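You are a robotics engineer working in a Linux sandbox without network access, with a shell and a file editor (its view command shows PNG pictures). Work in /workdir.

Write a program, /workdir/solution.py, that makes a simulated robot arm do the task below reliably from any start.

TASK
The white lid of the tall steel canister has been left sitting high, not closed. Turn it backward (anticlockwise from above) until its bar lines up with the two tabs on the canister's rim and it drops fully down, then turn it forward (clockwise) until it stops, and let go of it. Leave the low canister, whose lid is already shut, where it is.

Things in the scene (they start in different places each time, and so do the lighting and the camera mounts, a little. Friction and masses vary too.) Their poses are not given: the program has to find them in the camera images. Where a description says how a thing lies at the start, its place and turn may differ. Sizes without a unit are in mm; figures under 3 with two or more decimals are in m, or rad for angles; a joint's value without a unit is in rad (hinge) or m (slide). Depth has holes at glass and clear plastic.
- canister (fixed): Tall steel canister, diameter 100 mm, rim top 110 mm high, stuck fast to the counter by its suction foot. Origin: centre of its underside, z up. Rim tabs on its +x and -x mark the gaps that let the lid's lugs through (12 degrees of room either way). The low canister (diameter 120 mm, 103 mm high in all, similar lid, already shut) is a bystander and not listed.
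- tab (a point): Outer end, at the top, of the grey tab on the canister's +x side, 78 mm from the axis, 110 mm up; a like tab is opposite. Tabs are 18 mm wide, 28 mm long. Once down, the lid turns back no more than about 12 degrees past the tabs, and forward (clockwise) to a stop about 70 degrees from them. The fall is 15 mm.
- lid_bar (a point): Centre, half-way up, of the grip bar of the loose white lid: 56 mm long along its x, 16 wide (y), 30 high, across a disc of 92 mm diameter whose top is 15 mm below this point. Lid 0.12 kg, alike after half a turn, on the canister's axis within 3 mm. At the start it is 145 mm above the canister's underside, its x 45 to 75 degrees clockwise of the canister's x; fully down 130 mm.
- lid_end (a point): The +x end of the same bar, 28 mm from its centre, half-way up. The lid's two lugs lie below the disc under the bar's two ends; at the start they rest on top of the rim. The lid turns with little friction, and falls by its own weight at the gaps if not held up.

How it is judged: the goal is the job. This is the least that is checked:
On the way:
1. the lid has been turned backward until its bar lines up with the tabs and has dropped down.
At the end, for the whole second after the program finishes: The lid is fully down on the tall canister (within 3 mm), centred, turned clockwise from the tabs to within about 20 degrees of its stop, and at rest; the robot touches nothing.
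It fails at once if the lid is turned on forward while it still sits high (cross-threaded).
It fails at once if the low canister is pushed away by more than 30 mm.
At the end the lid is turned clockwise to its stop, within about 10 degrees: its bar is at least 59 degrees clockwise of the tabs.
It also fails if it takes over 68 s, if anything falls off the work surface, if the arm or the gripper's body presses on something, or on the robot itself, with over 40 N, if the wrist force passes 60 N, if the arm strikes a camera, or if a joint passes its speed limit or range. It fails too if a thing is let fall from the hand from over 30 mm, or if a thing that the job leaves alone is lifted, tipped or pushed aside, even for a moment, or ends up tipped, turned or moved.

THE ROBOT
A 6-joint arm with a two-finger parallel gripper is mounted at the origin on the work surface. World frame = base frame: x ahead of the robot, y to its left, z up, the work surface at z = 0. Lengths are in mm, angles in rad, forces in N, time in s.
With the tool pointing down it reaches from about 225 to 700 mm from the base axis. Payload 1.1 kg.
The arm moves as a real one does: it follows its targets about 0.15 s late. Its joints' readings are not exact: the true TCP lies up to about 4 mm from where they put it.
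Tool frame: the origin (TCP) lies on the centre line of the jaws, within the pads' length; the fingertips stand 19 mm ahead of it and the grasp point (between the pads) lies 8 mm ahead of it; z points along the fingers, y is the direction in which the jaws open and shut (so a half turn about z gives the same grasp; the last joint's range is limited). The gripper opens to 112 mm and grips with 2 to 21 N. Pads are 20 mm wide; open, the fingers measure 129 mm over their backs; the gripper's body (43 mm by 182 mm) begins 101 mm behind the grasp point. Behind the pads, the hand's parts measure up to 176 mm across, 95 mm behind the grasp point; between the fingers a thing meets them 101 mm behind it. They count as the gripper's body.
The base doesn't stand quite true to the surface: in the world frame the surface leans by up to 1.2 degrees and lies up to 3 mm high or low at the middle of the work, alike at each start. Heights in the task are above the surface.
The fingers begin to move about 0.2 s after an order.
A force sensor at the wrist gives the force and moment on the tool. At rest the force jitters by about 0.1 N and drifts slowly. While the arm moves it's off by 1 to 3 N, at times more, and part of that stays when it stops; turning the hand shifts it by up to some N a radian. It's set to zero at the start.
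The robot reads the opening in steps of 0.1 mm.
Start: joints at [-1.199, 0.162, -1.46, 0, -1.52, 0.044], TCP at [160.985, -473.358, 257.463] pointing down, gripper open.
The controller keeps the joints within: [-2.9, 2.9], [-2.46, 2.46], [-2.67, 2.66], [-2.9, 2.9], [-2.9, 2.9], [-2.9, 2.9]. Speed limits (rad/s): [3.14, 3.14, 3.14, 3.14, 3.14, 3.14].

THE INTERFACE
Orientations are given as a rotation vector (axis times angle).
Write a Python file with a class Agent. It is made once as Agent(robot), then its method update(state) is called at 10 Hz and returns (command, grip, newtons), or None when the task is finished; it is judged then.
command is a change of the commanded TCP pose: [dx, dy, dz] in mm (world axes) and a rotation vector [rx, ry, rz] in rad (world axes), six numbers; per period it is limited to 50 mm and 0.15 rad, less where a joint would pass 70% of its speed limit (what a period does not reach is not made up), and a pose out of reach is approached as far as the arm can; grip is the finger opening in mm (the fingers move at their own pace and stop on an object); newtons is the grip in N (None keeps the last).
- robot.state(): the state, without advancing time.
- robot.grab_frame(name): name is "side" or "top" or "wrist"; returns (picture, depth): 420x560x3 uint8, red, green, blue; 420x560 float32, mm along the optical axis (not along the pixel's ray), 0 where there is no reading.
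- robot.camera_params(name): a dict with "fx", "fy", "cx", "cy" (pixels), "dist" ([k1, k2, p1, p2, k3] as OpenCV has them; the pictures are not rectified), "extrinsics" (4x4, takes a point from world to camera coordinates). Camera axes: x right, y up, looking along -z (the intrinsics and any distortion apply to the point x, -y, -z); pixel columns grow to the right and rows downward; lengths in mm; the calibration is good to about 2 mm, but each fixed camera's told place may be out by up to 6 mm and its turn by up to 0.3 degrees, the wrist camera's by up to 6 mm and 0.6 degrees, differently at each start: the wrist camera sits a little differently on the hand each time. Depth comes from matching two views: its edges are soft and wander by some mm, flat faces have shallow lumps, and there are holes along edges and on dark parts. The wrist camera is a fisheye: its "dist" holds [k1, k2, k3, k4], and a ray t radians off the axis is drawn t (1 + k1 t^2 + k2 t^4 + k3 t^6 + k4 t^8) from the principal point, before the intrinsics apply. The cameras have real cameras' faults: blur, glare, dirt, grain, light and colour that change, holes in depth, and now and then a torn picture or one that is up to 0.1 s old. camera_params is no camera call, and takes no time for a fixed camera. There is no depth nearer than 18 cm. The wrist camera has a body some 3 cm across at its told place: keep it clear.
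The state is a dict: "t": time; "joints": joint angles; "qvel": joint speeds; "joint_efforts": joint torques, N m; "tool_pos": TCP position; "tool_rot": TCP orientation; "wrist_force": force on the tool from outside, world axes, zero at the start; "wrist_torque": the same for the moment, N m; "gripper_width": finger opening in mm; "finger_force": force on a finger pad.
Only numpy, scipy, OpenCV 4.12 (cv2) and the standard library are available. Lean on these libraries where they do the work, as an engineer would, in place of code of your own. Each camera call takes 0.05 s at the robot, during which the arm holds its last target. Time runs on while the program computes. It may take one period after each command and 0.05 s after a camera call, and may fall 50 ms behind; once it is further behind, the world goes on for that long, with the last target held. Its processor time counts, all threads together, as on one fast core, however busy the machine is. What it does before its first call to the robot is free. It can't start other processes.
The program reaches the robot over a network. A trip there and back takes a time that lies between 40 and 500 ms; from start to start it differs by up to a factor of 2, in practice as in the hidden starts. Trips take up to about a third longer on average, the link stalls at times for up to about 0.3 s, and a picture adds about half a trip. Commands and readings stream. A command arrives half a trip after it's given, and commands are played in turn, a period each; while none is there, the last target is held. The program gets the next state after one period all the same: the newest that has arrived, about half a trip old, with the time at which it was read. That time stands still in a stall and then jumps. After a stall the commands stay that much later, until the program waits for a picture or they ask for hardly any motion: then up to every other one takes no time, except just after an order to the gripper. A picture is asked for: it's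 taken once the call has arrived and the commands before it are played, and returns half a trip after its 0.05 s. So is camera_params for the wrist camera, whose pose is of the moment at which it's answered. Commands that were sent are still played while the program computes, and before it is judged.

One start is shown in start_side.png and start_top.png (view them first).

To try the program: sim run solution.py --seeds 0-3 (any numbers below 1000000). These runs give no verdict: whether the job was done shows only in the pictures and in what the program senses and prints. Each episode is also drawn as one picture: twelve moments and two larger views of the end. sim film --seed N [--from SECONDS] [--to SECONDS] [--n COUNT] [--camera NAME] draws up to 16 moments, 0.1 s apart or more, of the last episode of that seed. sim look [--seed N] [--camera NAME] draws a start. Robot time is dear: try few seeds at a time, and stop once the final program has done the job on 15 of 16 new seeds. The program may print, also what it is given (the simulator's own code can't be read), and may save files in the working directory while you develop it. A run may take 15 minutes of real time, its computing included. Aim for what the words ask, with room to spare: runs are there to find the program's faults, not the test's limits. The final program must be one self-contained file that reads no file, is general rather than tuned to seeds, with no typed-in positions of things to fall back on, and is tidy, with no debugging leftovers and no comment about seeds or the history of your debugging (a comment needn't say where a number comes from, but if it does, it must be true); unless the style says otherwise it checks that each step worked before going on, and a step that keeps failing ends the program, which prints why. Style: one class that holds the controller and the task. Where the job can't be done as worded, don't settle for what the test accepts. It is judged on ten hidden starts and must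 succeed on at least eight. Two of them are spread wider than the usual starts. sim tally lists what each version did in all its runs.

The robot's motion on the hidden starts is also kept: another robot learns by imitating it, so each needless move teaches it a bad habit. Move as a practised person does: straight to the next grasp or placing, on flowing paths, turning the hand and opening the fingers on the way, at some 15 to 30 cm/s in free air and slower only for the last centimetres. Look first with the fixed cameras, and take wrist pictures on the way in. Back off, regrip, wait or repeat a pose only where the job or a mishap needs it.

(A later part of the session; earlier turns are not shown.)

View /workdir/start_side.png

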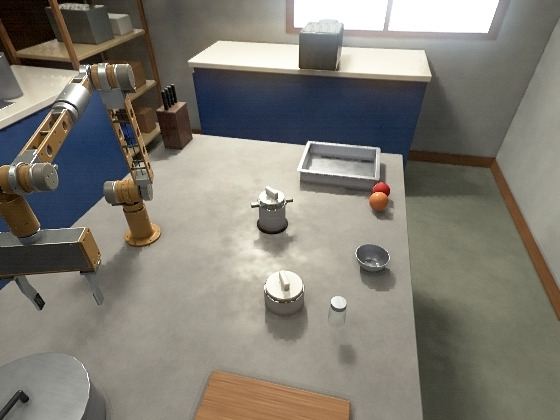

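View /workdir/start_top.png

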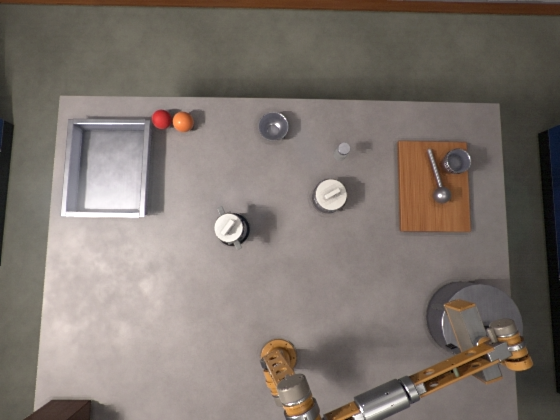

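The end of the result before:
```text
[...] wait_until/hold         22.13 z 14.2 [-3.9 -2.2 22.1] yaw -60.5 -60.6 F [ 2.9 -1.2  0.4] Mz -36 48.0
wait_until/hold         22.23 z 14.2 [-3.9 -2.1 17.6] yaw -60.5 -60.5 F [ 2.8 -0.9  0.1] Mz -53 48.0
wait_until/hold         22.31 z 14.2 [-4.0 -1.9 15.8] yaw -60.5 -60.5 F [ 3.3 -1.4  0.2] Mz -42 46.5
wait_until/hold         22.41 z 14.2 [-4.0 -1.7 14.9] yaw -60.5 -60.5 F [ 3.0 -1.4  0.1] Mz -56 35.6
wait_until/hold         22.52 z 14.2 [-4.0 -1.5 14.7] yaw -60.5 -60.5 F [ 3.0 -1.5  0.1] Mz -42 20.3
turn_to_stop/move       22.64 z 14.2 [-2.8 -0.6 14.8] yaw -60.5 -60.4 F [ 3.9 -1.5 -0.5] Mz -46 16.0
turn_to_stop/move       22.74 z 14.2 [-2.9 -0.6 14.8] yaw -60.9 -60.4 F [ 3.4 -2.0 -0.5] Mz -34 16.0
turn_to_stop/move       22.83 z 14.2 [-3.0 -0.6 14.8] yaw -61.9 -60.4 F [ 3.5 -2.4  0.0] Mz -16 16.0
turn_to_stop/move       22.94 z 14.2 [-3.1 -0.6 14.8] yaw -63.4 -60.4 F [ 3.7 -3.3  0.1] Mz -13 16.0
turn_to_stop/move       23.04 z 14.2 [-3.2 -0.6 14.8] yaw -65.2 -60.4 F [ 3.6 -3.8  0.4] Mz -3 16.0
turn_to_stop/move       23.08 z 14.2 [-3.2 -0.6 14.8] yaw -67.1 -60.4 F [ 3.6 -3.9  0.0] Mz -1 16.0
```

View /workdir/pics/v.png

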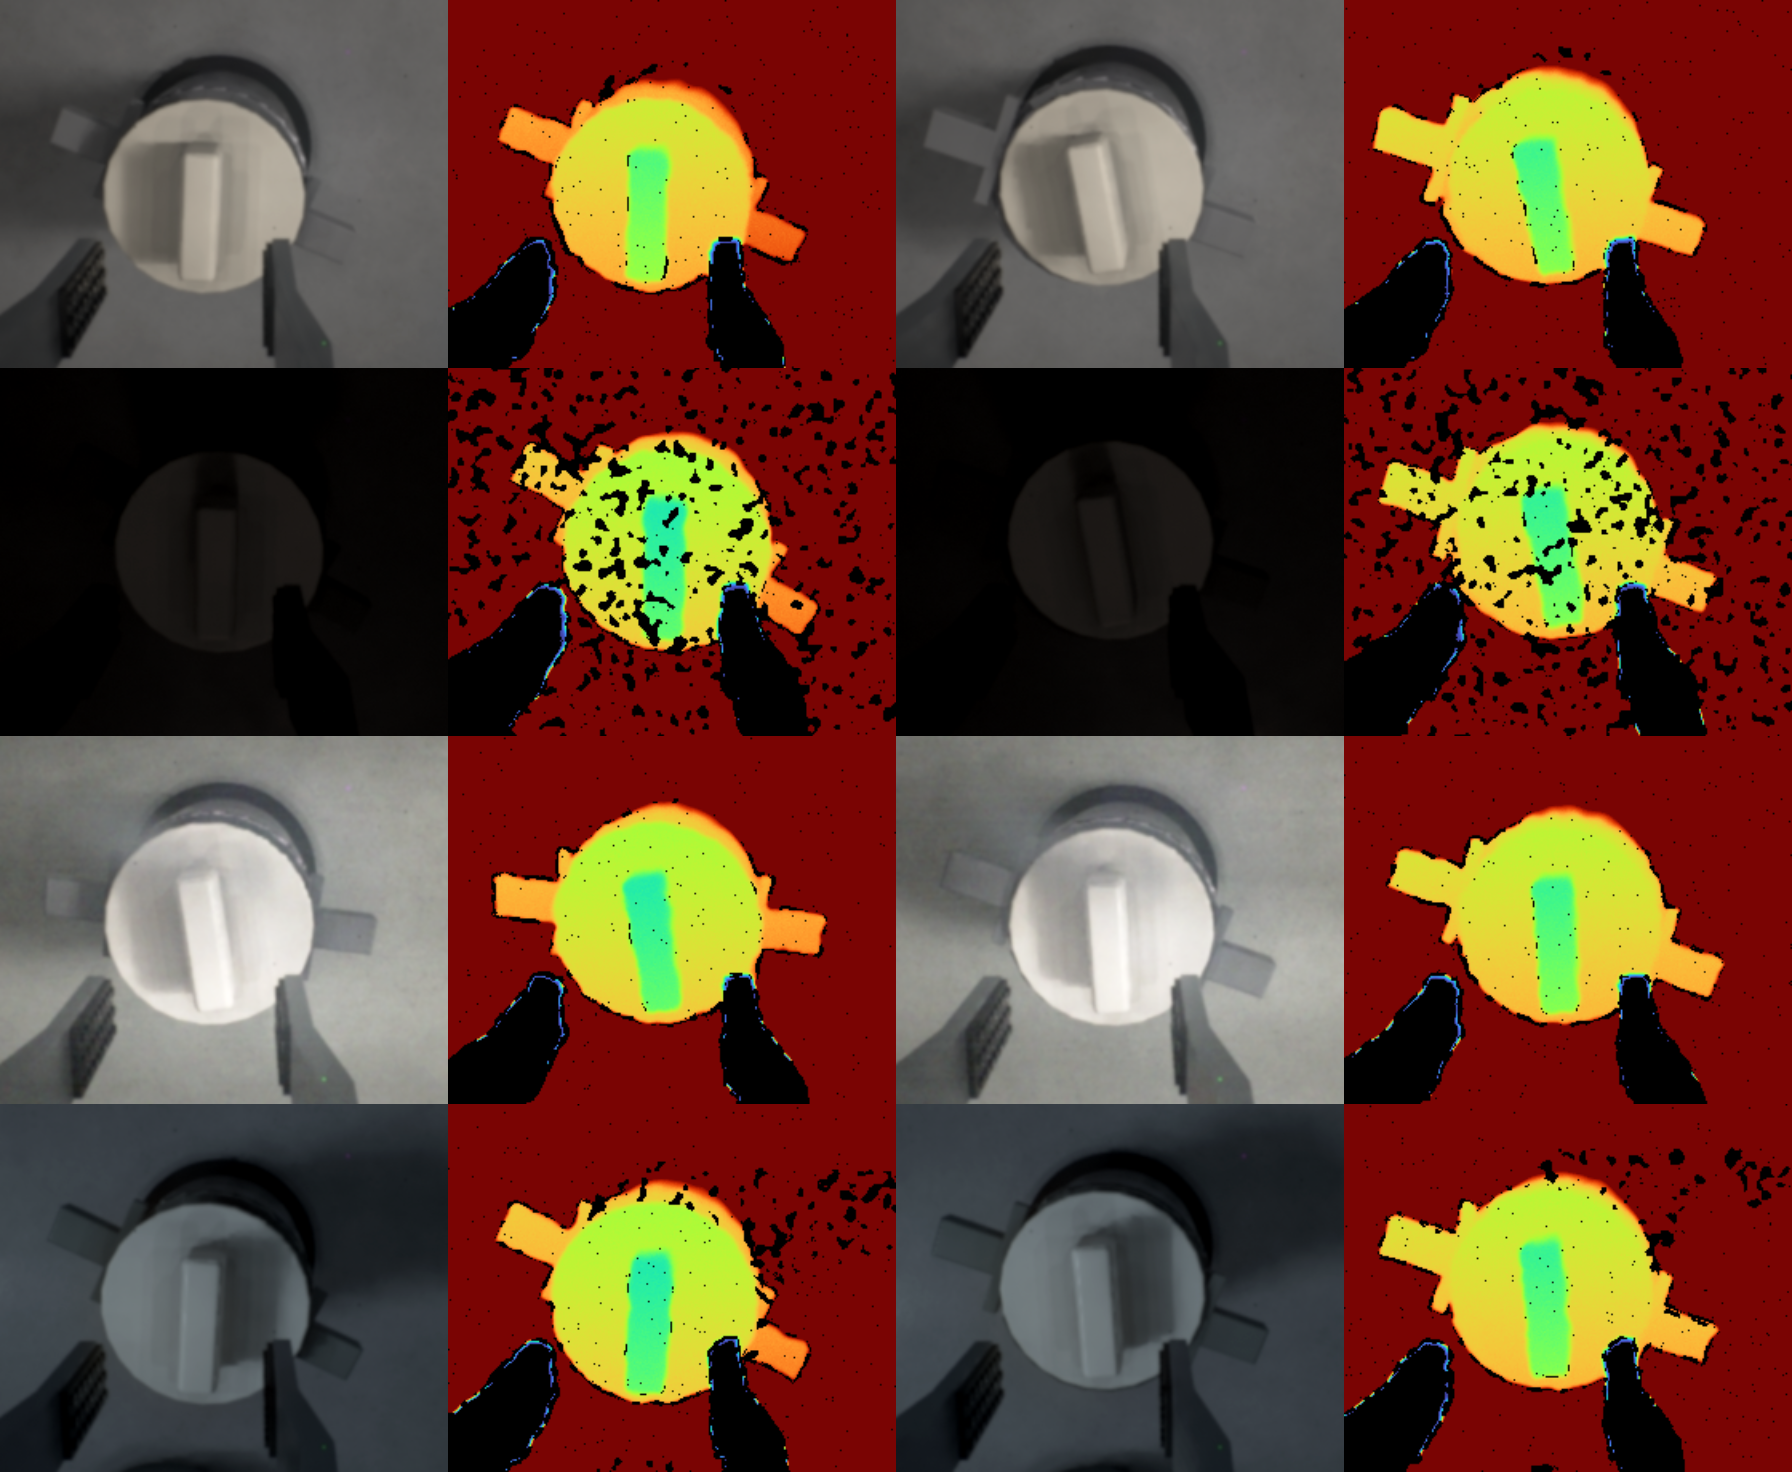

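```bash
cd /workdir; cat > lg2.py <<'E'
import pickle,sys,numpy as np
from scipy.spatial.transform import Rotation as R
np.set_printoptions(suppress=True,linewidth=200,precision=1,floatmode='fixed',sign='+')
for fn in sys.argv[2:]:
    d=pickle.load(open(fn,'rb')); L=R.from_rotvec(d['level']).inv(); l=d['lids'][0]; print(fn,l.centre,np.degrees(l.bar+l.turn).round())
    on=False; n=0
    for i,(ph,st,p,y,g) in enumerate(d['log']):
        on|=g==0
        if on and ph.startswith('look'): break
        if on: n+=1
        if n==7: F0=st['wrist_force']; M0=st['wrist_torque']; q0=st['joints']
        if n<12 or i%int(sys.argv[1]): continue
        Q=L*R.from_rotvec(st['tool_rot']); w=lambda a:np.degrees((a-l.bar-l.turn+np.pi/2+.3)%np.pi-np.pi/2-.3)
        print(f"{ph[:12]:12s}{st['t']:6.2f}",p[:2]-l.centre[:2],L.apply(st['tool_pos'])-l.centre,f"yaw {w(Q.as_euler('ZYX')[0]):5.1f} tip",Q.apply([0,0,250])[:2],'dq',((st['joints']-q0)[:5]*1000).round().astype(int),"F",L.apply(st['wrist_force']-F0),'M',(L.apply(st['wrist_torque']-M0)*1000).round().astype(int),round(st['gripper_width'],1))
E
python3 lg2.py 2 data/d214204443.pkl data/d214203549.pkl data/d214194437.pkl data/d214192895.pkl
```

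```text
data/d214204443.pkl [+479.6 +224.5 +138.7] 23.0
close_lid/mo  7.85 [+0.0 +0.0] [ +0.6  +0.3 +29.2] yaw -68.4 tip [+0.4 +0.3] dq [ +0  +4 -13  +0 +20] F [-0.0 +0.4 +0.7] M [ +9  +4 +10] 16.0
close_lid/mo  8.07 [+0.0 +0.0] [ +0.6  +0.3 +29.2] yaw -68.4 tip [+0.4 +0.3] dq [ +0  +4 -13  +0 +20] F [+0.2 +0.5 +1.1] M [+38 +22 +11] 16.0
close_lid/mo  8.25 [+0.0 +0.0] [ +0.6  +0.3 +29.2] yaw -68.4 tip [+0.4 +0.3] dq [ +0  +4 -13  +0 +20] F [+0.0 +0.4 +1.2] M [+18  +8  +3] 16.0
close_lid/mo  8.46 [+0.0 +0.0] [ +0.6  +0.3 +29.2] yaw -68.4 tip [+0.3 +0.2] dq [ +0  +4 -13  +0 +20] F [+0.5 +0.7 +1.7] M [ +83 -102   +6] 16.0
close_lid/mo  8.67 [+0.0 +0.0] [ +0.1  +0.0 +29.2] yaw -65.2 tip [-0.0 +0.0] dq [ +0  +4 -13  +0 +18] F [+0.6 +0.6 +1.4] M [+16 +10 -35] 16.0
close_lid/mo  8.84 [+0.0 +0.0] [ -0.2  -0.1 +29.2] yaw -57.5 tip [-0.3 -0.1] dq [ +0  +4 -13  +0 +17] F [+1.4 +0.5 +0.8] M [ -6  -2 -27] 16.0
close_lid/mo  9.05 [+0.0 +0.0] [ -0.8  -0.4 +29.2] yaw -45.1 tip [-0.8 -0.4] dq [ +0  +4 -13  +0 +15] F [+2.5 +0.7 +1.8] M [-43  -3 -40] 16.0
close_lid/mo  9.18 [+0.0 +0.0] [ -1.0  -0.7 +29.2] yaw -36.8 tip [-1.0 -0.5] dq [ +0  +4 -13  +0 +14] F [+2.9 +0.5 +1.4] M [-122  -49  -43] 16.0
lower/move    9.44 [+0.0 +0.0] [ -1.2  -1.2 +29.2] yaw -22.1 tip [-1.3 -0.7] dq [ +0  +4 -13  +0 +12] F [+4.4 +1.2 +0.8] M [-79 -60 -48] 16.0
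lower/move    9.66 [+0.0 +0.0] [ -1.1  -1.1 +29.0] yaw  -9.9 tip [-1.2 -0.6] dq [ +0  +4 -13  +0 +13] F [+5.0 +1.8 +0.9] M [-55 -18 -34] 16.0
lower/move    9.86 [+0.0 +0.0] [ -1.1  -0.4 +27.4] yaw  -1.9 tip [-1.1 -0.5] dq [ +1  +6 -15  +0 +17] F [+5.7 +3.1 -0.3] M [+49 +11 -11] 16.0
lower/move   10.04 [+0.0 +0.0] [ -0.9  -0.3 +27.4] yaw  -0.1 tip [-0.9 -0.4] dq [ +1  +6 -15  +0 +18] F [+5.8 +3.3 -0.8] M [ -7  +6 -31] 16.0
wait_until/h 10.25 [+0.0 +0.0] [ -0.0  +0.1 +27.1] yaw   0.1 tip [-0.2 -0.0] dq [ +1  +6 -16  +0 +22] F [+6.0 +3.3 -0.2] M [+19 -13 -12] 16.0
wait_until/h 10.46 [+0.0 +0.0] [ +0.1  +0.1 +21.2] yaw   0.1 tip [-0.0 +0.0] dq [ +1  +9 -25  +0 +36] F [+5.6 +3.3 -0.6] M [ -2  +8 -22] 16.0
turn_to_stop 10.62 [+0.0 +0.0] [ -0.0  -0.1 +16.0] yaw   0.0 tip [-0.2 -0.0] dq [ +1 +13 -33  +0 +47] F [+5.9 +3.3 -0.3] M [ -6 +18 -14] 16.0
turn_to_stop 10.82 [+0.0 +0.0] [ -0.0  -0.1 +14.4] yaw   0.0 tip [-0.1 -0.1] dq [ +1 +14 -36  +0 +50] F [+5.7 +3.2 +0.3] M [-5 +3 -9] 16.0
turn_to_stop 11.02 [+0.0 +0.0] [ -0.0  -0.1 +14.4] yaw   0.0 tip [-0.1 -0.1] dq [ +1 +14 -36  +0 +50] F [+5.9 +3.4 +1.1] M [-38  -3 -23] 16.0
turn_to_stop 11.22 [+0.0 +0.0] [ -0.0  -0.1 +14.3] yaw  -0.0 tip [-0.1 -0.1] dq [ +1 +14 -36  +0 +51] F [+5.8 +3.5 +1.4] M [-10  +5 -14] 16.0
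turn_to_stop 11.35 [+0.0 +0.0] [ -0.0  -0.0 +14.3] yaw  -0.0 tip [-0.1 -0.1] dq [ +1 +14 -36  +0 +51] F [+5.8 +3.3 +1.7] M [-10  -5 -20] 16.0
turn_to_stop 11.66 [+0.0 +0.0] [ +1.3  -0.2 +14.2] yaw  -4.0 tip [+0.8 +0.1] dq [ +0 +14 -36  -1 +54] F [+6.5 +2.3 +2.5] M [-176  -55  +23] 16.0
turn_to_stop 11.86 [+0.0 +0.0] [ +2.7  -1.6 +14.3] yaw -13.9 tip [+1.4 +0.5] dq [ -4 +14 -36  +0 +57] F [+5.3 +2.9 +2.8] M [+127  +63  +22] 16.0
turn_to_stop 12.07 [+0.0 +0.0] [ +2.5  -1.7 +14.3] yaw -26.8 tip [+1.2 +0.3] dq [ -3 +14 -36  -1 +56] F [+4.9 +1.0 +1.9] M [-48  +8 +11] 16.0
wait_until/h 12.27 [+0.0 +0.0] [ +2.6  -1.8 +14.3] yaw -39.5 tip [+1.2 +0.3] dq [ -3 +14 -36  -1 +56] F [+3.4 +0.5 +3.0] M [-121  -20   +8] 16.0
wait_until/h 12.47 [+0.0 +0.0] [ +2.4  -1.9 +14.3] yaw -52.2 tip [+1.1 +0.2] dq [ -4 +14 -36  -1 +55] F [+2.9 +0.2 +3.5] M [-130  -16  +22] 16.0
wait_until/h 12.60 [+0.0 +0.0] [ +2.0  -2.1 +14.2] yaw -60.2 tip [+0.7 +0.1] dq [ -4 +14 -36  -1 +54] F [+1.2 -0.2 +2.0] M [-116  -12  +25] 16.0
let_go/hold  12.85 [+0.0 +0.0] [ +2.9  -1.4 +14.3] yaw -68.5 tip [+1.6 +0.3] dq [ -3 +14 -36  -1 +57] F [+1.2 -0.3 +2.4] M [ -95 -168 +288] 16.1
let_go/hold  13.07 [+0.0 +0.0] [ +2.7  -1.2 +14.3] yaw -69.8 tip [+1.7 -0.3] dq [ -1 +14 -36  -4 +57] F [+2.7 +0.4 +1.7] M [  +9 -467 +328] 16.4
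let_go/move  13.20 [+0.0 +0.0] [ +2.6  -1.2 +14.3] yaw -70.0 tip [+1.4 +0.1] dq [ -2 +14 -35  -2 +56] F [+3.3 +1.2 +1.3] M [+103 -675 +308] 16.6
let_go/move  13.46 [+0.0 +0.0] [ +1.7  -0.3 +14.4] yaw -70.0 tip [+0.9 +0.2] dq [ +0 +14 -35  -1 +55] F [+4.2 +1.1 +1.6] M [+120 -938 +275] 16.6
let_go/move  13.68 [+0.0 +0.0] [ -7.1  +1.6 +11.0] yaw -70.5 tip [-4.9 -0.6] dq [ +6 +15 -41  +7 +39] F [-0.2 +0.4 -0.3] M [-24  -5  +4] 26.8
let_go/move  13.80 [+0.0 +0.0] [ -5.7  +2.5 +10.6] yaw -70.4 tip [-3.7 +0.1] dq [ +6 +16 -42  +8 +46] F [+1.3 +1.1 +0.1] M [ +35 -109   +5] 42.9
let_go/move  14.07 [+0.0 +0.0] [ -5.3  +1.6 +12.8] yaw -70.0 tip [-3.8 -0.9] dq [ +6 +15 -37  +4 +39] F [-0.8 +0.7 -0.2] M [+0 -5 +1] 48.0
data/d214203549.pkl [+554.4 -233.8 +133.2] -18.0
close_lid/mo  6.73 [+0.0 +0.0] [ +0.3  -0.2 +29.2] yaw -61.8 tip [+0.3 -0.0] dq [ +0  +4 -15  +0 +21] F [+0.2 -0.2 +0.1] M [+16  +2 -14] 16.0
close_lid/mo  6.90 [+0.0 +0.0] [ +0.3  -0.2 +29.2] yaw -61.8 tip [+0.3 -0.1] dq [ +0  +4 -15  +0 +21] F [+0.2 -0.1 +0.3] M [+12 +10  +7] 16.0
close_lid/mo  7.15 [+0.0 +0.0] [ +0.3  -0.2 +29.2] yaw -61.8 tip [+0.3 -0.1] dq [ +0  +4 -15  +0 +21] F [+0.2 -0.1 +0.5] M [+13 -10 +14] 16.0
close_lid/mo  7.27 [+0.0 +0.0] [ +0.3  -0.2 +29.2] yaw -61.8 tip [+0.3 -0.1] dq [ +0  +4 -15  +0 +21] F [+0.4 -0.2 +0.9] M [+32 +10  +4] 16.0
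close_lid/mo  7.53 [+0.0 +0.0] [ +0.1  -0.2 +29.2] yaw -59.9 tip [+0.1 -0.0] dq [ +0  +4 -15  +0 +21] F [-0.2 -0.2 +1.4] M [+12 +28 -21] 16.0
close_lid/mo  7.68 [+0.0 +0.0] [ -0.1  -0.1 +29.2] yaw -54.1 tip [+0.0 +0.0] dq [ +0  +4 -15  +0 +20] F [-1.0 -0.1 +0.9] M [+12 +69 -17] 16.0
close_lid/mo  7.86 [+0.0 +0.0] [ -0.0  -0.1 +29.2] yaw -44.3 tip [+0.0 +0.0] dq [ +0  +4 -15  +0 +20] F [-0.7 -0.6 +1.0] M [ -37 +101   +1] 16.0
lower/move    8.12 [+0.0 +0.0] [ -0.1  -0.2 +29.2] yaw -28.4 tip [+0.0 +0.0] dq [ +0  +4 -15  +0 +20] F [-1.0 -1.5 +0.7] M [ -57 +149  +49] 16.0
lower/move    8.32 [+0.0 +0.0] [ +0.3  -0.1 +29.1] yaw -16.1 tip [+0.3 -0.0] dq [ +0  +4 -15  +1 +21] F [-1.3 -1.0 +0.7] M [+49 +95 +60] 16.0
lower/move    8.54 [+0.0 +0.0] [ +0.2  -0.1 +27.4] yaw  -4.3 tip [+0.0 +0.1] dq [ +0  +6 -17  +1 +24] F [-1.8 -1.2 -1.1] M [ -63 +151 +128] 16.0
lower/move    8.73 [+0.0 +0.0] [ -0.9  +0.2 +27.2] yaw  -0.5 tip [-0.9 +0.4] dq [ +0  +6 -17  +0 +20] F [-1.9 -2.1 -1.0] M [ -99 +180 +105] 16.0
wait_until/h  8.90 [+0.0 +0.0] [ -0.8  +0.2 +27.2] yaw   0.0 tip [-0.8 +0.4] dq [ +0  +6 -17  +0 +21] F [-2.1 -2.2 -0.9] M [-115 +145 +113] 16.0
wait_until/h  9.14 [+0.0 +0.0] [ +0.1  -0.2 +24.3] yaw   0.0 tip [+0.2 +0.0] dq [ +0  +7 -23  +0 +31] F [-2.2 -2.1 -0.5] M [-105 +157 +105] 16.0
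wait_until/h  9.28 [+0.0 +0.0] [ -0.3  -0.2 +19.2] yaw   0.0 tip [-0.1 +0.1] dq [ +0  +9 -31  +0 +41] F [-2.4 -2.2 -0.9] M [-109 +158  +95] 16.0
turn_to_stop  9.53 [+0.0 +0.0] [ -0.2  -0.2 +14.4] yaw  -0.0 tip [-0.1 -0.0] dq [ +0 +12 -38  +0 +51] F [-2.3 -2.2 -0.7] M [-116 +151 +100] 16.0
turn_to_stop  9.74 [+0.0 +0.0] [ -0.0  -0.4 +14.3] yaw  -0.2 tip [+0.1 -0.1] dq [ +0 +12 -38  +0 +52] F [-2.2 -1.9 +0.5] M [-100 +233 +111] 16.0
turn_to_stop  9.91 [+0.0 +0.0] [ -0.1  -0.4 +14.3] yaw  -0.1 tip [+0.1 -0.1] dq [ +0 +12 -38  +0 +52] F [-2.4 -1.6 +1.0] M [ -98 +282  +82] 16.0
turn_to_stop 10.08 [+0.0 +0.0] [ -0.1  -0.4 +14.3] yaw  -0.1 tip [+0.1 -0.2] dq [ +0 +12 -38  +0 +52] F [-2.6 -2.0 +1.2] M [-144 +313  +75] 16.0
turn_to_stop 10.22 [+0.0 +0.0] [ +0.2  -0.5 +14.3] yaw  -0.4 tip [+0.3 -0.3] dq [ +0 +12 -38  +0 +53] F [-2.1 -2.3 +1.1] M [-213 +251  +98] 16.0
turn_to_stop 10.53 [+0.0 +0.0] [ +1.0  -3.4 +14.4] yaw -10.7 tip [+1.7 -0.9] dq [ -4 +12 -38  -1 +59] F [-1.7 -1.6 +2.2] M [-185 +205 +132] 16.0
turn_to_stop 10.68 [+0.0 +0.0] [ +1.0  -3.2 +14.4] yaw -18.8 tip [+1.7 -0.9] dq [ -3 +12 -38  -1 +59] F [-1.7 -1.3 +2.2] M [-147 +216 +115] 16.0
turn_to_stop 10.91 [+0.0 +0.0] [ +1.1  -3.0 +14.4] yaw -32.8 tip [+1.6 -0.9] dq [ -3 +12 -38  -1 +59] F [-1.6 -1.0 +2.4] M [-159 +200  +90] 16.0
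wait_until/h 11.15 [+0.0 +0.0] [ +1.0  -3.0 +14.4] yaw -48.1 tip [+1.6 -0.9] dq [ -3 +12 -38  -1 +59] F [+0.2 -0.4 +1.9] M [-100 +119  +61] 16.0
wait_until/h 11.29 [+0.0 +0.0] [ +1.0  -2.9 +14.4] yaw -56.9 tip [+1.6 -0.9] dq [ -3 +12 -38  -1 +59] F [-0.4 +0.4 +1.7] M [-101 +104  +55] 16.0
wait_until/h 11.53 [+0.0 +0.0] [ +0.8  -3.0 +14.4] yaw -67.0 tip [+1.4 -0.8] dq [ -3 +12 -38  -1 +58] F [+0.3 -0.5 +1.8] M [ -49  +55 +185] 16.0
let_go/hold  11.72 [+0.0 +0.0] [ +0.9  -2.7 +14.3] yaw -69.4 tip [+1.4 -0.9] dq [ -3 +12 -38  -1 +58] F [+0.6 -0.9 +1.6] M [-160  -16 +360] 16.4
let_go/move  11.94 [+0.0 +0.0] [ +0.8  -2.6 +14.3] yaw -69.9 tip [+1.1 -1.0] dq [ -2 +13 -38  -2 +57] F [+2.4 -1.7 +1.5] M [-311 -402 +343] 16.6
let_go/move  12.10 [+0.0 +0.0] [ +0.8  -2.5 +14.4] yaw -70.0 tip [+0.9 -1.2] dq [ -1 +13 -38  -3 +57] F [+3.3 -2.7 +1.5] M [-541 -587 +302] 16.6
let_go/move  12.32 [+0.0 +0.0] [ +0.7  -1.8 +14.3] yaw -70.0 tip [+0.8 -0.7] dq [ -1 +13 -37  -2 +55] F [+3.7 -3.5 +1.6] M [-732 -756 +300] 16.6
let_go/move  12.54 [+0.0 +0.0] [ -1.2  +6.8 +11.0] yaw -70.4 tip [-2.3 +2.7] dq [ +7 +14 -42  +7 +46] F [+0.6 -0.4 -0.2] M [+14 -14  -1] 37.7
let_go/move  12.74 [+0.0 +0.0] [ -1.1  +6.5 +11.0] yaw -70.2 tip [-2.2 +2.4] dq [ +7 +14 -43  +6 +46] F [+0.7 +0.0 +0.1] M [+10 -28 -13] 47.8
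data/d214194437.pkl [+597.7 +154.1 +141.2] -10.0
close_lid/mo  7.68 [+0.0 +0.0] [ +0.2  -0.4 +29.2] yaw -75.1 tip [+0.0 +0.0] dq [+0 +1 -5 +0 +6] F [+0.4 -0.2 +0.3] M [-15  -7  +0] 16.0
close_lid/mo  7.92 [+0.0 +0.0] [ +0.2  -0.4 +29.2] yaw -75.1 tip [+0.0 +0.0] dq [+0 +1 -5 +0 +6] F [+0.2 -0.2 +0.6] M [ -3  +3 -18] 16.0
close_lid/mo  8.09 [+0.0 +0.0] [ +0.1  -0.4 +29.2] yaw -75.1 tip [+0.0 +0.0] dq [+0 +1 -5 +0 +6] F [+0.3 -0.1 +1.0] M [+11  +6 -25] 16.0
close_lid/mo  8.30 [+0.0 +0.0] [ +0.2  -0.5 +29.2] yaw -73.4 tip [+0.1 +0.0] dq [+0 +1 -5 +0 +7] F [+0.1 -0.3 +0.7] M [ -4 -21 -41] 16.0
close_lid/mo  8.51 [+0.0 +0.0] [ +0.6  -0.4 +29.2] yaw -65.5 tip [+0.3 +0.1] dq [+0 +1 -5 +0 +8] F [-0.4 +0.5 +1.1] M [ -7  -3 -14] 16.0
close_lid/mo  8.69 [+0.0 +0.0] [ +0.6  -0.4 +29.2] yaw -54.8 tip [+0.4 +0.1] dq [+0 +1 -5 +0 +8] F [-1.2 +0.3 +2.0] M [ +9  -6 -27] 16.0
close_lid/mo  8.92 [+0.0 +0.0] [ +0.6  -0.4 +29.2] yaw -40.8 tip [+0.4 +0.1] dq [+0 +1 -5 +0 +8] F [-2.2 +0.6 +1.3] M [+25 +32 -29] 16.0
close_lid/mo  9.07 [+0.0 +0.0] [ +0.6  -0.3 +29.2] yaw -30.8 tip [+0.4 +0.1] dq [+0 +1 -5 +0 +8] F [-2.3 +0.5 +1.2] M [+35 +80 -48] 16.0
lower/move    9.32 [+0.0 +0.0] [ -0.1  -0.6 +29.1] yaw -15.8 tip [-0.2 -0.1] dq [+0 +1 -5 +0 +6] F [-3.0 -0.1 +1.0] M [-71 +88 -60] 16.0
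lower/move    9.48 [+0.0 +0.0] [ -1.2  -1.0 +28.3] yaw  -6.7 tip [-1.3 -0.4] dq [+0 +1 -6 +0 +3] F [-4.3 +0.2 -1.2] M [ -45 +102  -80] 16.0
lower/move    9.69 [+0.0 +0.0] [ -0.3  -0.7 +27.4] yaw  -0.8 tip [-0.6 -0.1] dq [+0 +2 -7 +0 +7] F [-4.9 -0.6 -1.0] M [ -16 +126  -91] 16.0
lower/move    9.91 [+0.0 +0.0] [ -0.2  -0.6 +27.4] yaw   0.0 tip [-0.5 -0.1] dq [+0 +2 -7 +0 +8] F [-5.1 -0.1 -0.9] M [  +6 +158  -87] 16.0
wait_until/h 10.12 [+0.0 +0.0] [ +0.3  -0.5 +24.7] yaw   0.0 tip [+0.1 +0.1] dq [ +0  +2 -13  +0 +16] F [-5.1 +0.0 -0.4] M [  -6 +144 -117] 16.0
wait_until/h 10.22 [+0.0 +0.0] [ +0.2  -0.5 +21.0] yaw   0.0 tip [+0.1 +0.1] dq [ +0  +4 -19  +0 +24] F [-5.1 -0.4 -0.3] M [ -12 +139 -103] 16.0
turn_to_stop 10.48 [+0.0 +0.0] [ +0.1  -0.7 +14.6] yaw  -0.0 tip [-0.1 +0.0] dq [ +0  +7 -29  +0 +37] F [-5.2 +0.1 +0.3] M [ +76 +158 -101] 16.0
turn_to_stop 10.68 [+0.0 +0.0] [ +0.2  -0.7 +14.5] yaw  -0.0 tip [+0.0 +0.0] dq [ +0  +7 -29  +0 +38] F [-5.2 -0.5 +0.7] M [ +24 +143 -121] 16.0
turn_to_stop 10.88 [+0.0 +0.0] [ +0.2  -0.7 +14.5] yaw  -0.0 tip [+0.1 +0.0] dq [ +0  +7 -29  +0 +38] F [-5.2 -0.5 +1.3] M [ +47 +156 -103] 16.0
turn_to_stop 11.06 [+0.0 +0.0] [ +0.2  -0.7 +14.5] yaw  -0.0 tip [+0.1 -0.1] dq [ +0  +7 -30  +0 +38] F [-5.2 -0.4 +1.5] M [  +3 +147  -97] 16.0
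turn_to_stop 11.32 [+0.0 +0.0] [ -0.3  -0.4 +14.4] yaw  -1.5 tip [-0.2 -0.1] dq [ +1  +7 -30  +0 +37] F [-5.7 -0.1 +2.2] M [+132 +233  -60] 16.0
turn_to_stop 11.50 [+0.0 +0.0] [ -0.3  +0.1 +14.4] yaw  -7.7 tip [-0.1 -0.1] dq [ +1  +7 -30  +0 +37] F [-4.9 +0.4 +2.4] M [+185 +198  -59] 16.0
turn_to_stop 11.65 [+0.0 +0.0] [ -0.3  +0.2 +14.3] yaw -16.1 tip [-0.1 -0.1] dq [ +1  +7 -30  +0 +37] F [-4.2 +0.2 +2.1] M [+199 +166  -24] 16.0
turn_to_stop 11.90 [+0.0 +0.0] [ -0.3  +0.3 +14.3] yaw -31.8 tip [-0.1 -0.1] dq [ +2  +7 -30  +0 +38] F [-3.6 +0.8 +2.7] M [+230 +118   +2] 16.0
wait_until/h 12.07 [+0.0 +0.0] [ -0.1  +0.3 +14.3] yaw -43.0 tip [+0.0 -0.0] dq [ +2  +7 -30  +0 +38] F [-2.7 +0.9 +2.2] M [+192  +62  +19] 16.0
wait_until/h 12.20 [+0.0 +0.0] [ +0.2  +0.4 +14.2] yaw -50.9 tip [+0.3 +0.1] dq [ +2  +7 -30  +0 +39] F [-1.6 +1.1 +2.5] M [+189  +58  +22] 16.0
wait_until/h 12.47 [+0.0 +0.0] [ +0.7  +0.4 +14.2] yaw -65.2 tip [+0.7 +0.1] dq [ +1  +7 -30  +0 +41] F [+0.1 +0.4 +2.1] M [+27 +10 +28] 16.0
let_go/hold  12.64 [+0.0 +0.0] [ -0.1  +0.3 +14.2] yaw -68.8 tip [+0.1 -0.1] dq [ +2  +7 -30  +0 +38] F [+0.0 -0.1 +2.1] M [ +37  -10 +273] 16.1
let_go/move  12.88 [+0.0 +0.0] [ -0.1  +0.2 +14.1] yaw -69.8 tip [+0.0 -0.1] dq [ +2  +8 -30  -1 +38] F [-0.2 -0.1 +2.7] M [ -32  -17 +312] 16.3
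let_go/move  13.11 [+0.0 +0.0] [ -0.0  +0.2 +14.1] yaw -69.9 tip [+0.0 -0.1] dq [ +2  +8 -30  +0 +38] F [-0.4 -0.0 +3.1] M [  +4  +91 +305] 16.3
let_go/move  13.28 [+0.0 +0.0] [ -0.0  +0.1 +14.1] yaw -70.1 tip [+0.0 -0.1] dq [ +1  +8 -30  +0 +38] F [-0.4 -0.8 +3.0] M [ -50 +116 +133] 16.6
let_go/move  13.50 [+0.0 +0.0] [ +0.7  -0.7 +11.0] yaw -70.5 tip [+0.1 +0.0] dq [ +0 +10 -33  +0 +45] F [-0.0 +0.1 -0.1] M [+1 +0 -9] 40.8
let_go/move  13.70 [+0.0 +0.0] [ -1.8  -1.5 +12.1] yaw -70.3 tip [-2.2 -0.6] dq [ +0 +10 -30  +0 +32] F [-0.2 -0.1 -0.7] M [ -4 -15 -22] 48.0
data/d214192895.pkl [+493.1  -31.3 +136.1] -22.0
close_lid/mo  6.67 [+0.0 +0.0] [ +0.3  -0.2 +29.2] yaw -67.7 tip [+0.3 +0.0] dq [+0 +1 -4 +0 +8] F [-0.0 -0.1 +0.4] M [ -7 -18  -2] 16.0
close_lid/mo  6.88 [+0.0 +0.0] [ +0.3  -0.2 +29.2] yaw -67.7 tip [+0.3 +0.0] dq [+1 +1 -4 +0 +8] F [+0.0 -0.1 +0.8] M [ -9 -12  +8] 16.0
close_lid/mo  7.08 [+0.0 +0.0] [ +0.3  -0.2 +29.2] yaw -67.7 tip [+0.3 +0.0] dq [+1 +1 -4 +0 +8] F [+0.1 -0.0 +0.9] M [ +9 -21 +12] 16.0
close_lid/mo  7.24 [+0.0 +0.0] [ +0.3  -0.2 +29.2] yaw -67.4 tip [+0.2 +0.0] dq [+1 +1 -4 +0 +8] F [-0.0 +0.0 +1.6] M [ +9  -3 -16] 16.0
close_lid/mo  7.47 [+0.0 +0.0] [ +0.0  -0.1 +29.2] yaw -61.2 tip [-0.0 +0.1] dq [+1 +1 -4 +0 +7] F [-0.1 +0.5 +0.9] M [+25  -3 -26] 16.0
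close_lid/mo  7.67 [+0.0 +0.0] [ -0.3  -0.1 +29.2] yaw -50.0 tip [-0.3 +0.1] dq [+1 +1 -4 +0 +6] F [-0.2 +1.5 +0.7] M [+29 +15 -22] 16.0
close_lid/mo  7.87 [+0.0 +0.0] [ -0.3  -0.1 +29.2] yaw -36.7 tip [-0.3 +0.1] dq [+1 +1 -4 +0 +6] F [-0.1 +1.8 +1.6] M [+38  +9  +4] 16.0
lower/move    8.03 [+0.0 +0.0] [ -0.3  -0.1 +29.2] yaw -25.4 tip [-0.3 +0.1] dq [+1 +1 -4 +0 +6] F [-1.2 +1.0 +1.1] M [+50 +33  +3] 16.0
lower/move    8.19 [+0.0 +0.0] [ -0.4  -0.2 +29.1] yaw -14.8 tip [-0.4 +0.0] dq [+1 +2 -4 +0 +6] F [-1.9 +1.9 +0.4] M [-21 +64  +9] 16.0
lower/move    8.43 [+0.0 +0.0] [ -1.2  -0.1 +27.7] yaw  -3.0 tip [-1.1 +0.1] dq [+1 +3 -6 +0 +6] F [-2.2 +2.3 -1.0] M [+12 +43 +41] 16.0
lower/move    8.66 [+0.0 +0.0] [ -1.1  -0.1 +27.7] yaw  -0.1 tip [-1.1 +0.1] dq [+1 +3 -6 +0 +6] F [-2.0 +1.9 -0.8] M [+41 +51 +33] 16.0
wait_until/h  8.83 [+0.0 +0.0] [ -0.2  -0.1 +27.4] yaw   0.1 tip [-0.2 +0.1] dq [ +1  +3  -7  +0 +10] F [-2.1 +2.1 -0.7] M [+43 +52 +41] 16.0
wait_until/h  9.08 [+0.0 +0.0] [ -0.1  -0.1 +20.3] yaw   0.1 tip [-0.1 +0.1] dq [ +1  +8 -18  +0 +27] F [-2.1 +2.3 -1.0] M [+50 +53 +30] 16.0
turn_to_stop  9.26 [+0.0 +0.0] [ -0.1  -0.1 +15.3] yaw   0.0 tip [-0.2 +0.1] dq [ +1 +11 -25  +0 +37] F [-2.1 +1.9 -1.5] M [+43 +48 +46] 16.0
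turn_to_stop  9.45 [+0.0 +0.0] [ +0.2  -0.2 +14.4] yaw  -0.3 tip [+0.1 -0.1] dq [ +1 +12 -27  +0 +41] F [-2.6 +1.8 +0.4] M [ -28 +172  +35] 16.0
turn_to_stop  9.66 [+0.0 +0.0] [ +0.2  -0.2 +14.3] yaw  -0.2 tip [+0.1 -0.0] dq [ +1 +12 -27  +0 +41] F [-2.8 +2.3 +1.4] M [ +40 +249   -6] 16.0
turn_to_stop  9.88 [+0.0 +0.0] [ +0.2  -0.2 +14.3] yaw  -0.1 tip [+0.2 -0.0] dq [ +1 +12 -27  +0 +41] F [-2.8 +2.2 +1.8] M [ +68 +258   +3] 16.0
turn_to_stop 10.07 [+0.0 +0.0] [ +0.7  -1.0 +14.3] yaw  -2.1 tip [+0.6 -0.2] dq [ +0 +12 -27  -1 +43] F [-1.7 +1.4 +1.6] M [-99 +73 +74] 16.0
turn_to_stop 10.27 [+0.0 +0.0] [ +1.0  -2.7 +14.4] yaw -10.7 tip [+0.9 -0.5] dq [ -3 +12 -27  -2 +44] F [-1.2 +1.5 +2.2] M [-183  +99  +79] 16.0
turn_to_stop 10.45 [+0.0 +0.0] [ +0.6  -3.2 +14.3] yaw -21.8 tip [+0.6 -0.4] dq [ -4 +12 -27  -2 +43] F [-0.5 +0.5 +2.3] M [-135  +83  +74] 16.0
turn_to_stop 10.65 [+0.0 +0.0] [ +0.5  -3.1 +14.4] yaw -34.4 tip [+0.6 -0.4] dq [ -4 +12 -27  -2 +43] F [-1.1 +1.0 +3.2] M [-191 +102  +61] 16.0
wait_until/h 10.88 [+0.0 +0.0] [ +0.6  -3.1 +14.4] yaw -49.3 tip [+0.6 -0.4] dq [ -4 +12 -27  -2 +43] F [-0.6 +0.2 +2.6] M [-173  +87  +54] 16.0
wait_until/h 11.06 [+0.0 +0.0] [ +0.6  -3.1 +14.4] yaw -59.8 tip [+0.6 -0.4] dq [ -4 +12 -27  -2 +43] F [+0.2 +0.1 +2.4] M [-189 +113  +51] 16.0
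wait_until/h 11.23 [+0.0 +0.0] [ +0.5  -3.1 +14.4] yaw -67.0 tip [+0.6 -0.4] dq [ -4 +12 -27  -2 +43] F [-0.5 -0.9 +2.5] M [-205  +95  +44] 16.0
let_go/hold  11.37 [+0.0 +0.0] [ +0.6  -3.0 +14.3] yaw -69.0 tip [+0.6 -0.4] dq [ -4 +12 -27  -2 +43] F [+0.1 -1.0 +1.4] M [-144  +12 +314] 16.1
let_go/move  11.66 [+0.0 +0.0] [ +0.6  -2.7 +14.3] yaw -69.9 tip [+0.5 -1.1] dq [ -2 +12 -27  -4 +43] F [+0.3 -2.6 +2.3] M [-446  +25 +274] 16.4
let_go/move  11.78 [+0.0 +0.0] [ +0.7  -2.6 +14.3] yaw -70.0 tip [+0.5 -0.9] dq [ -2 +12 -27  -4 +43] F [+0.3 -3.8 +2.4] M [-652  +13 +320] 16.4
let_go/move  12.07 [+0.0 +0.0] [ +0.3  +3.7 +12.1] yaw -70.5 tip [+0.2 +2.2] dq [ +3 +14 -30  +9 +45] F [-0.0 +0.5 -1.0] M [+29  +1  +5] 21.9
let_go/move  12.28 [+0.0 +0.0] [ -1.8  +5.8 +11.5] yaw -70.2 tip [-1.7 +2.2] dq [ +8 +14 -31  +9 +39] F [+0.3 -0.4 -0.1] M [ -7 -21 +19] 45.9
let_go/move  12.46 [+0.0 +0.0] [ -2.0  +4.4 +14.8] yaw -69.9 tip [-2.2 +1.1] dq [ +7 +13 -25  +4 +30] F [-0.4 -0.3 -0.4] M [ -3  -1 +10] 48.0
```

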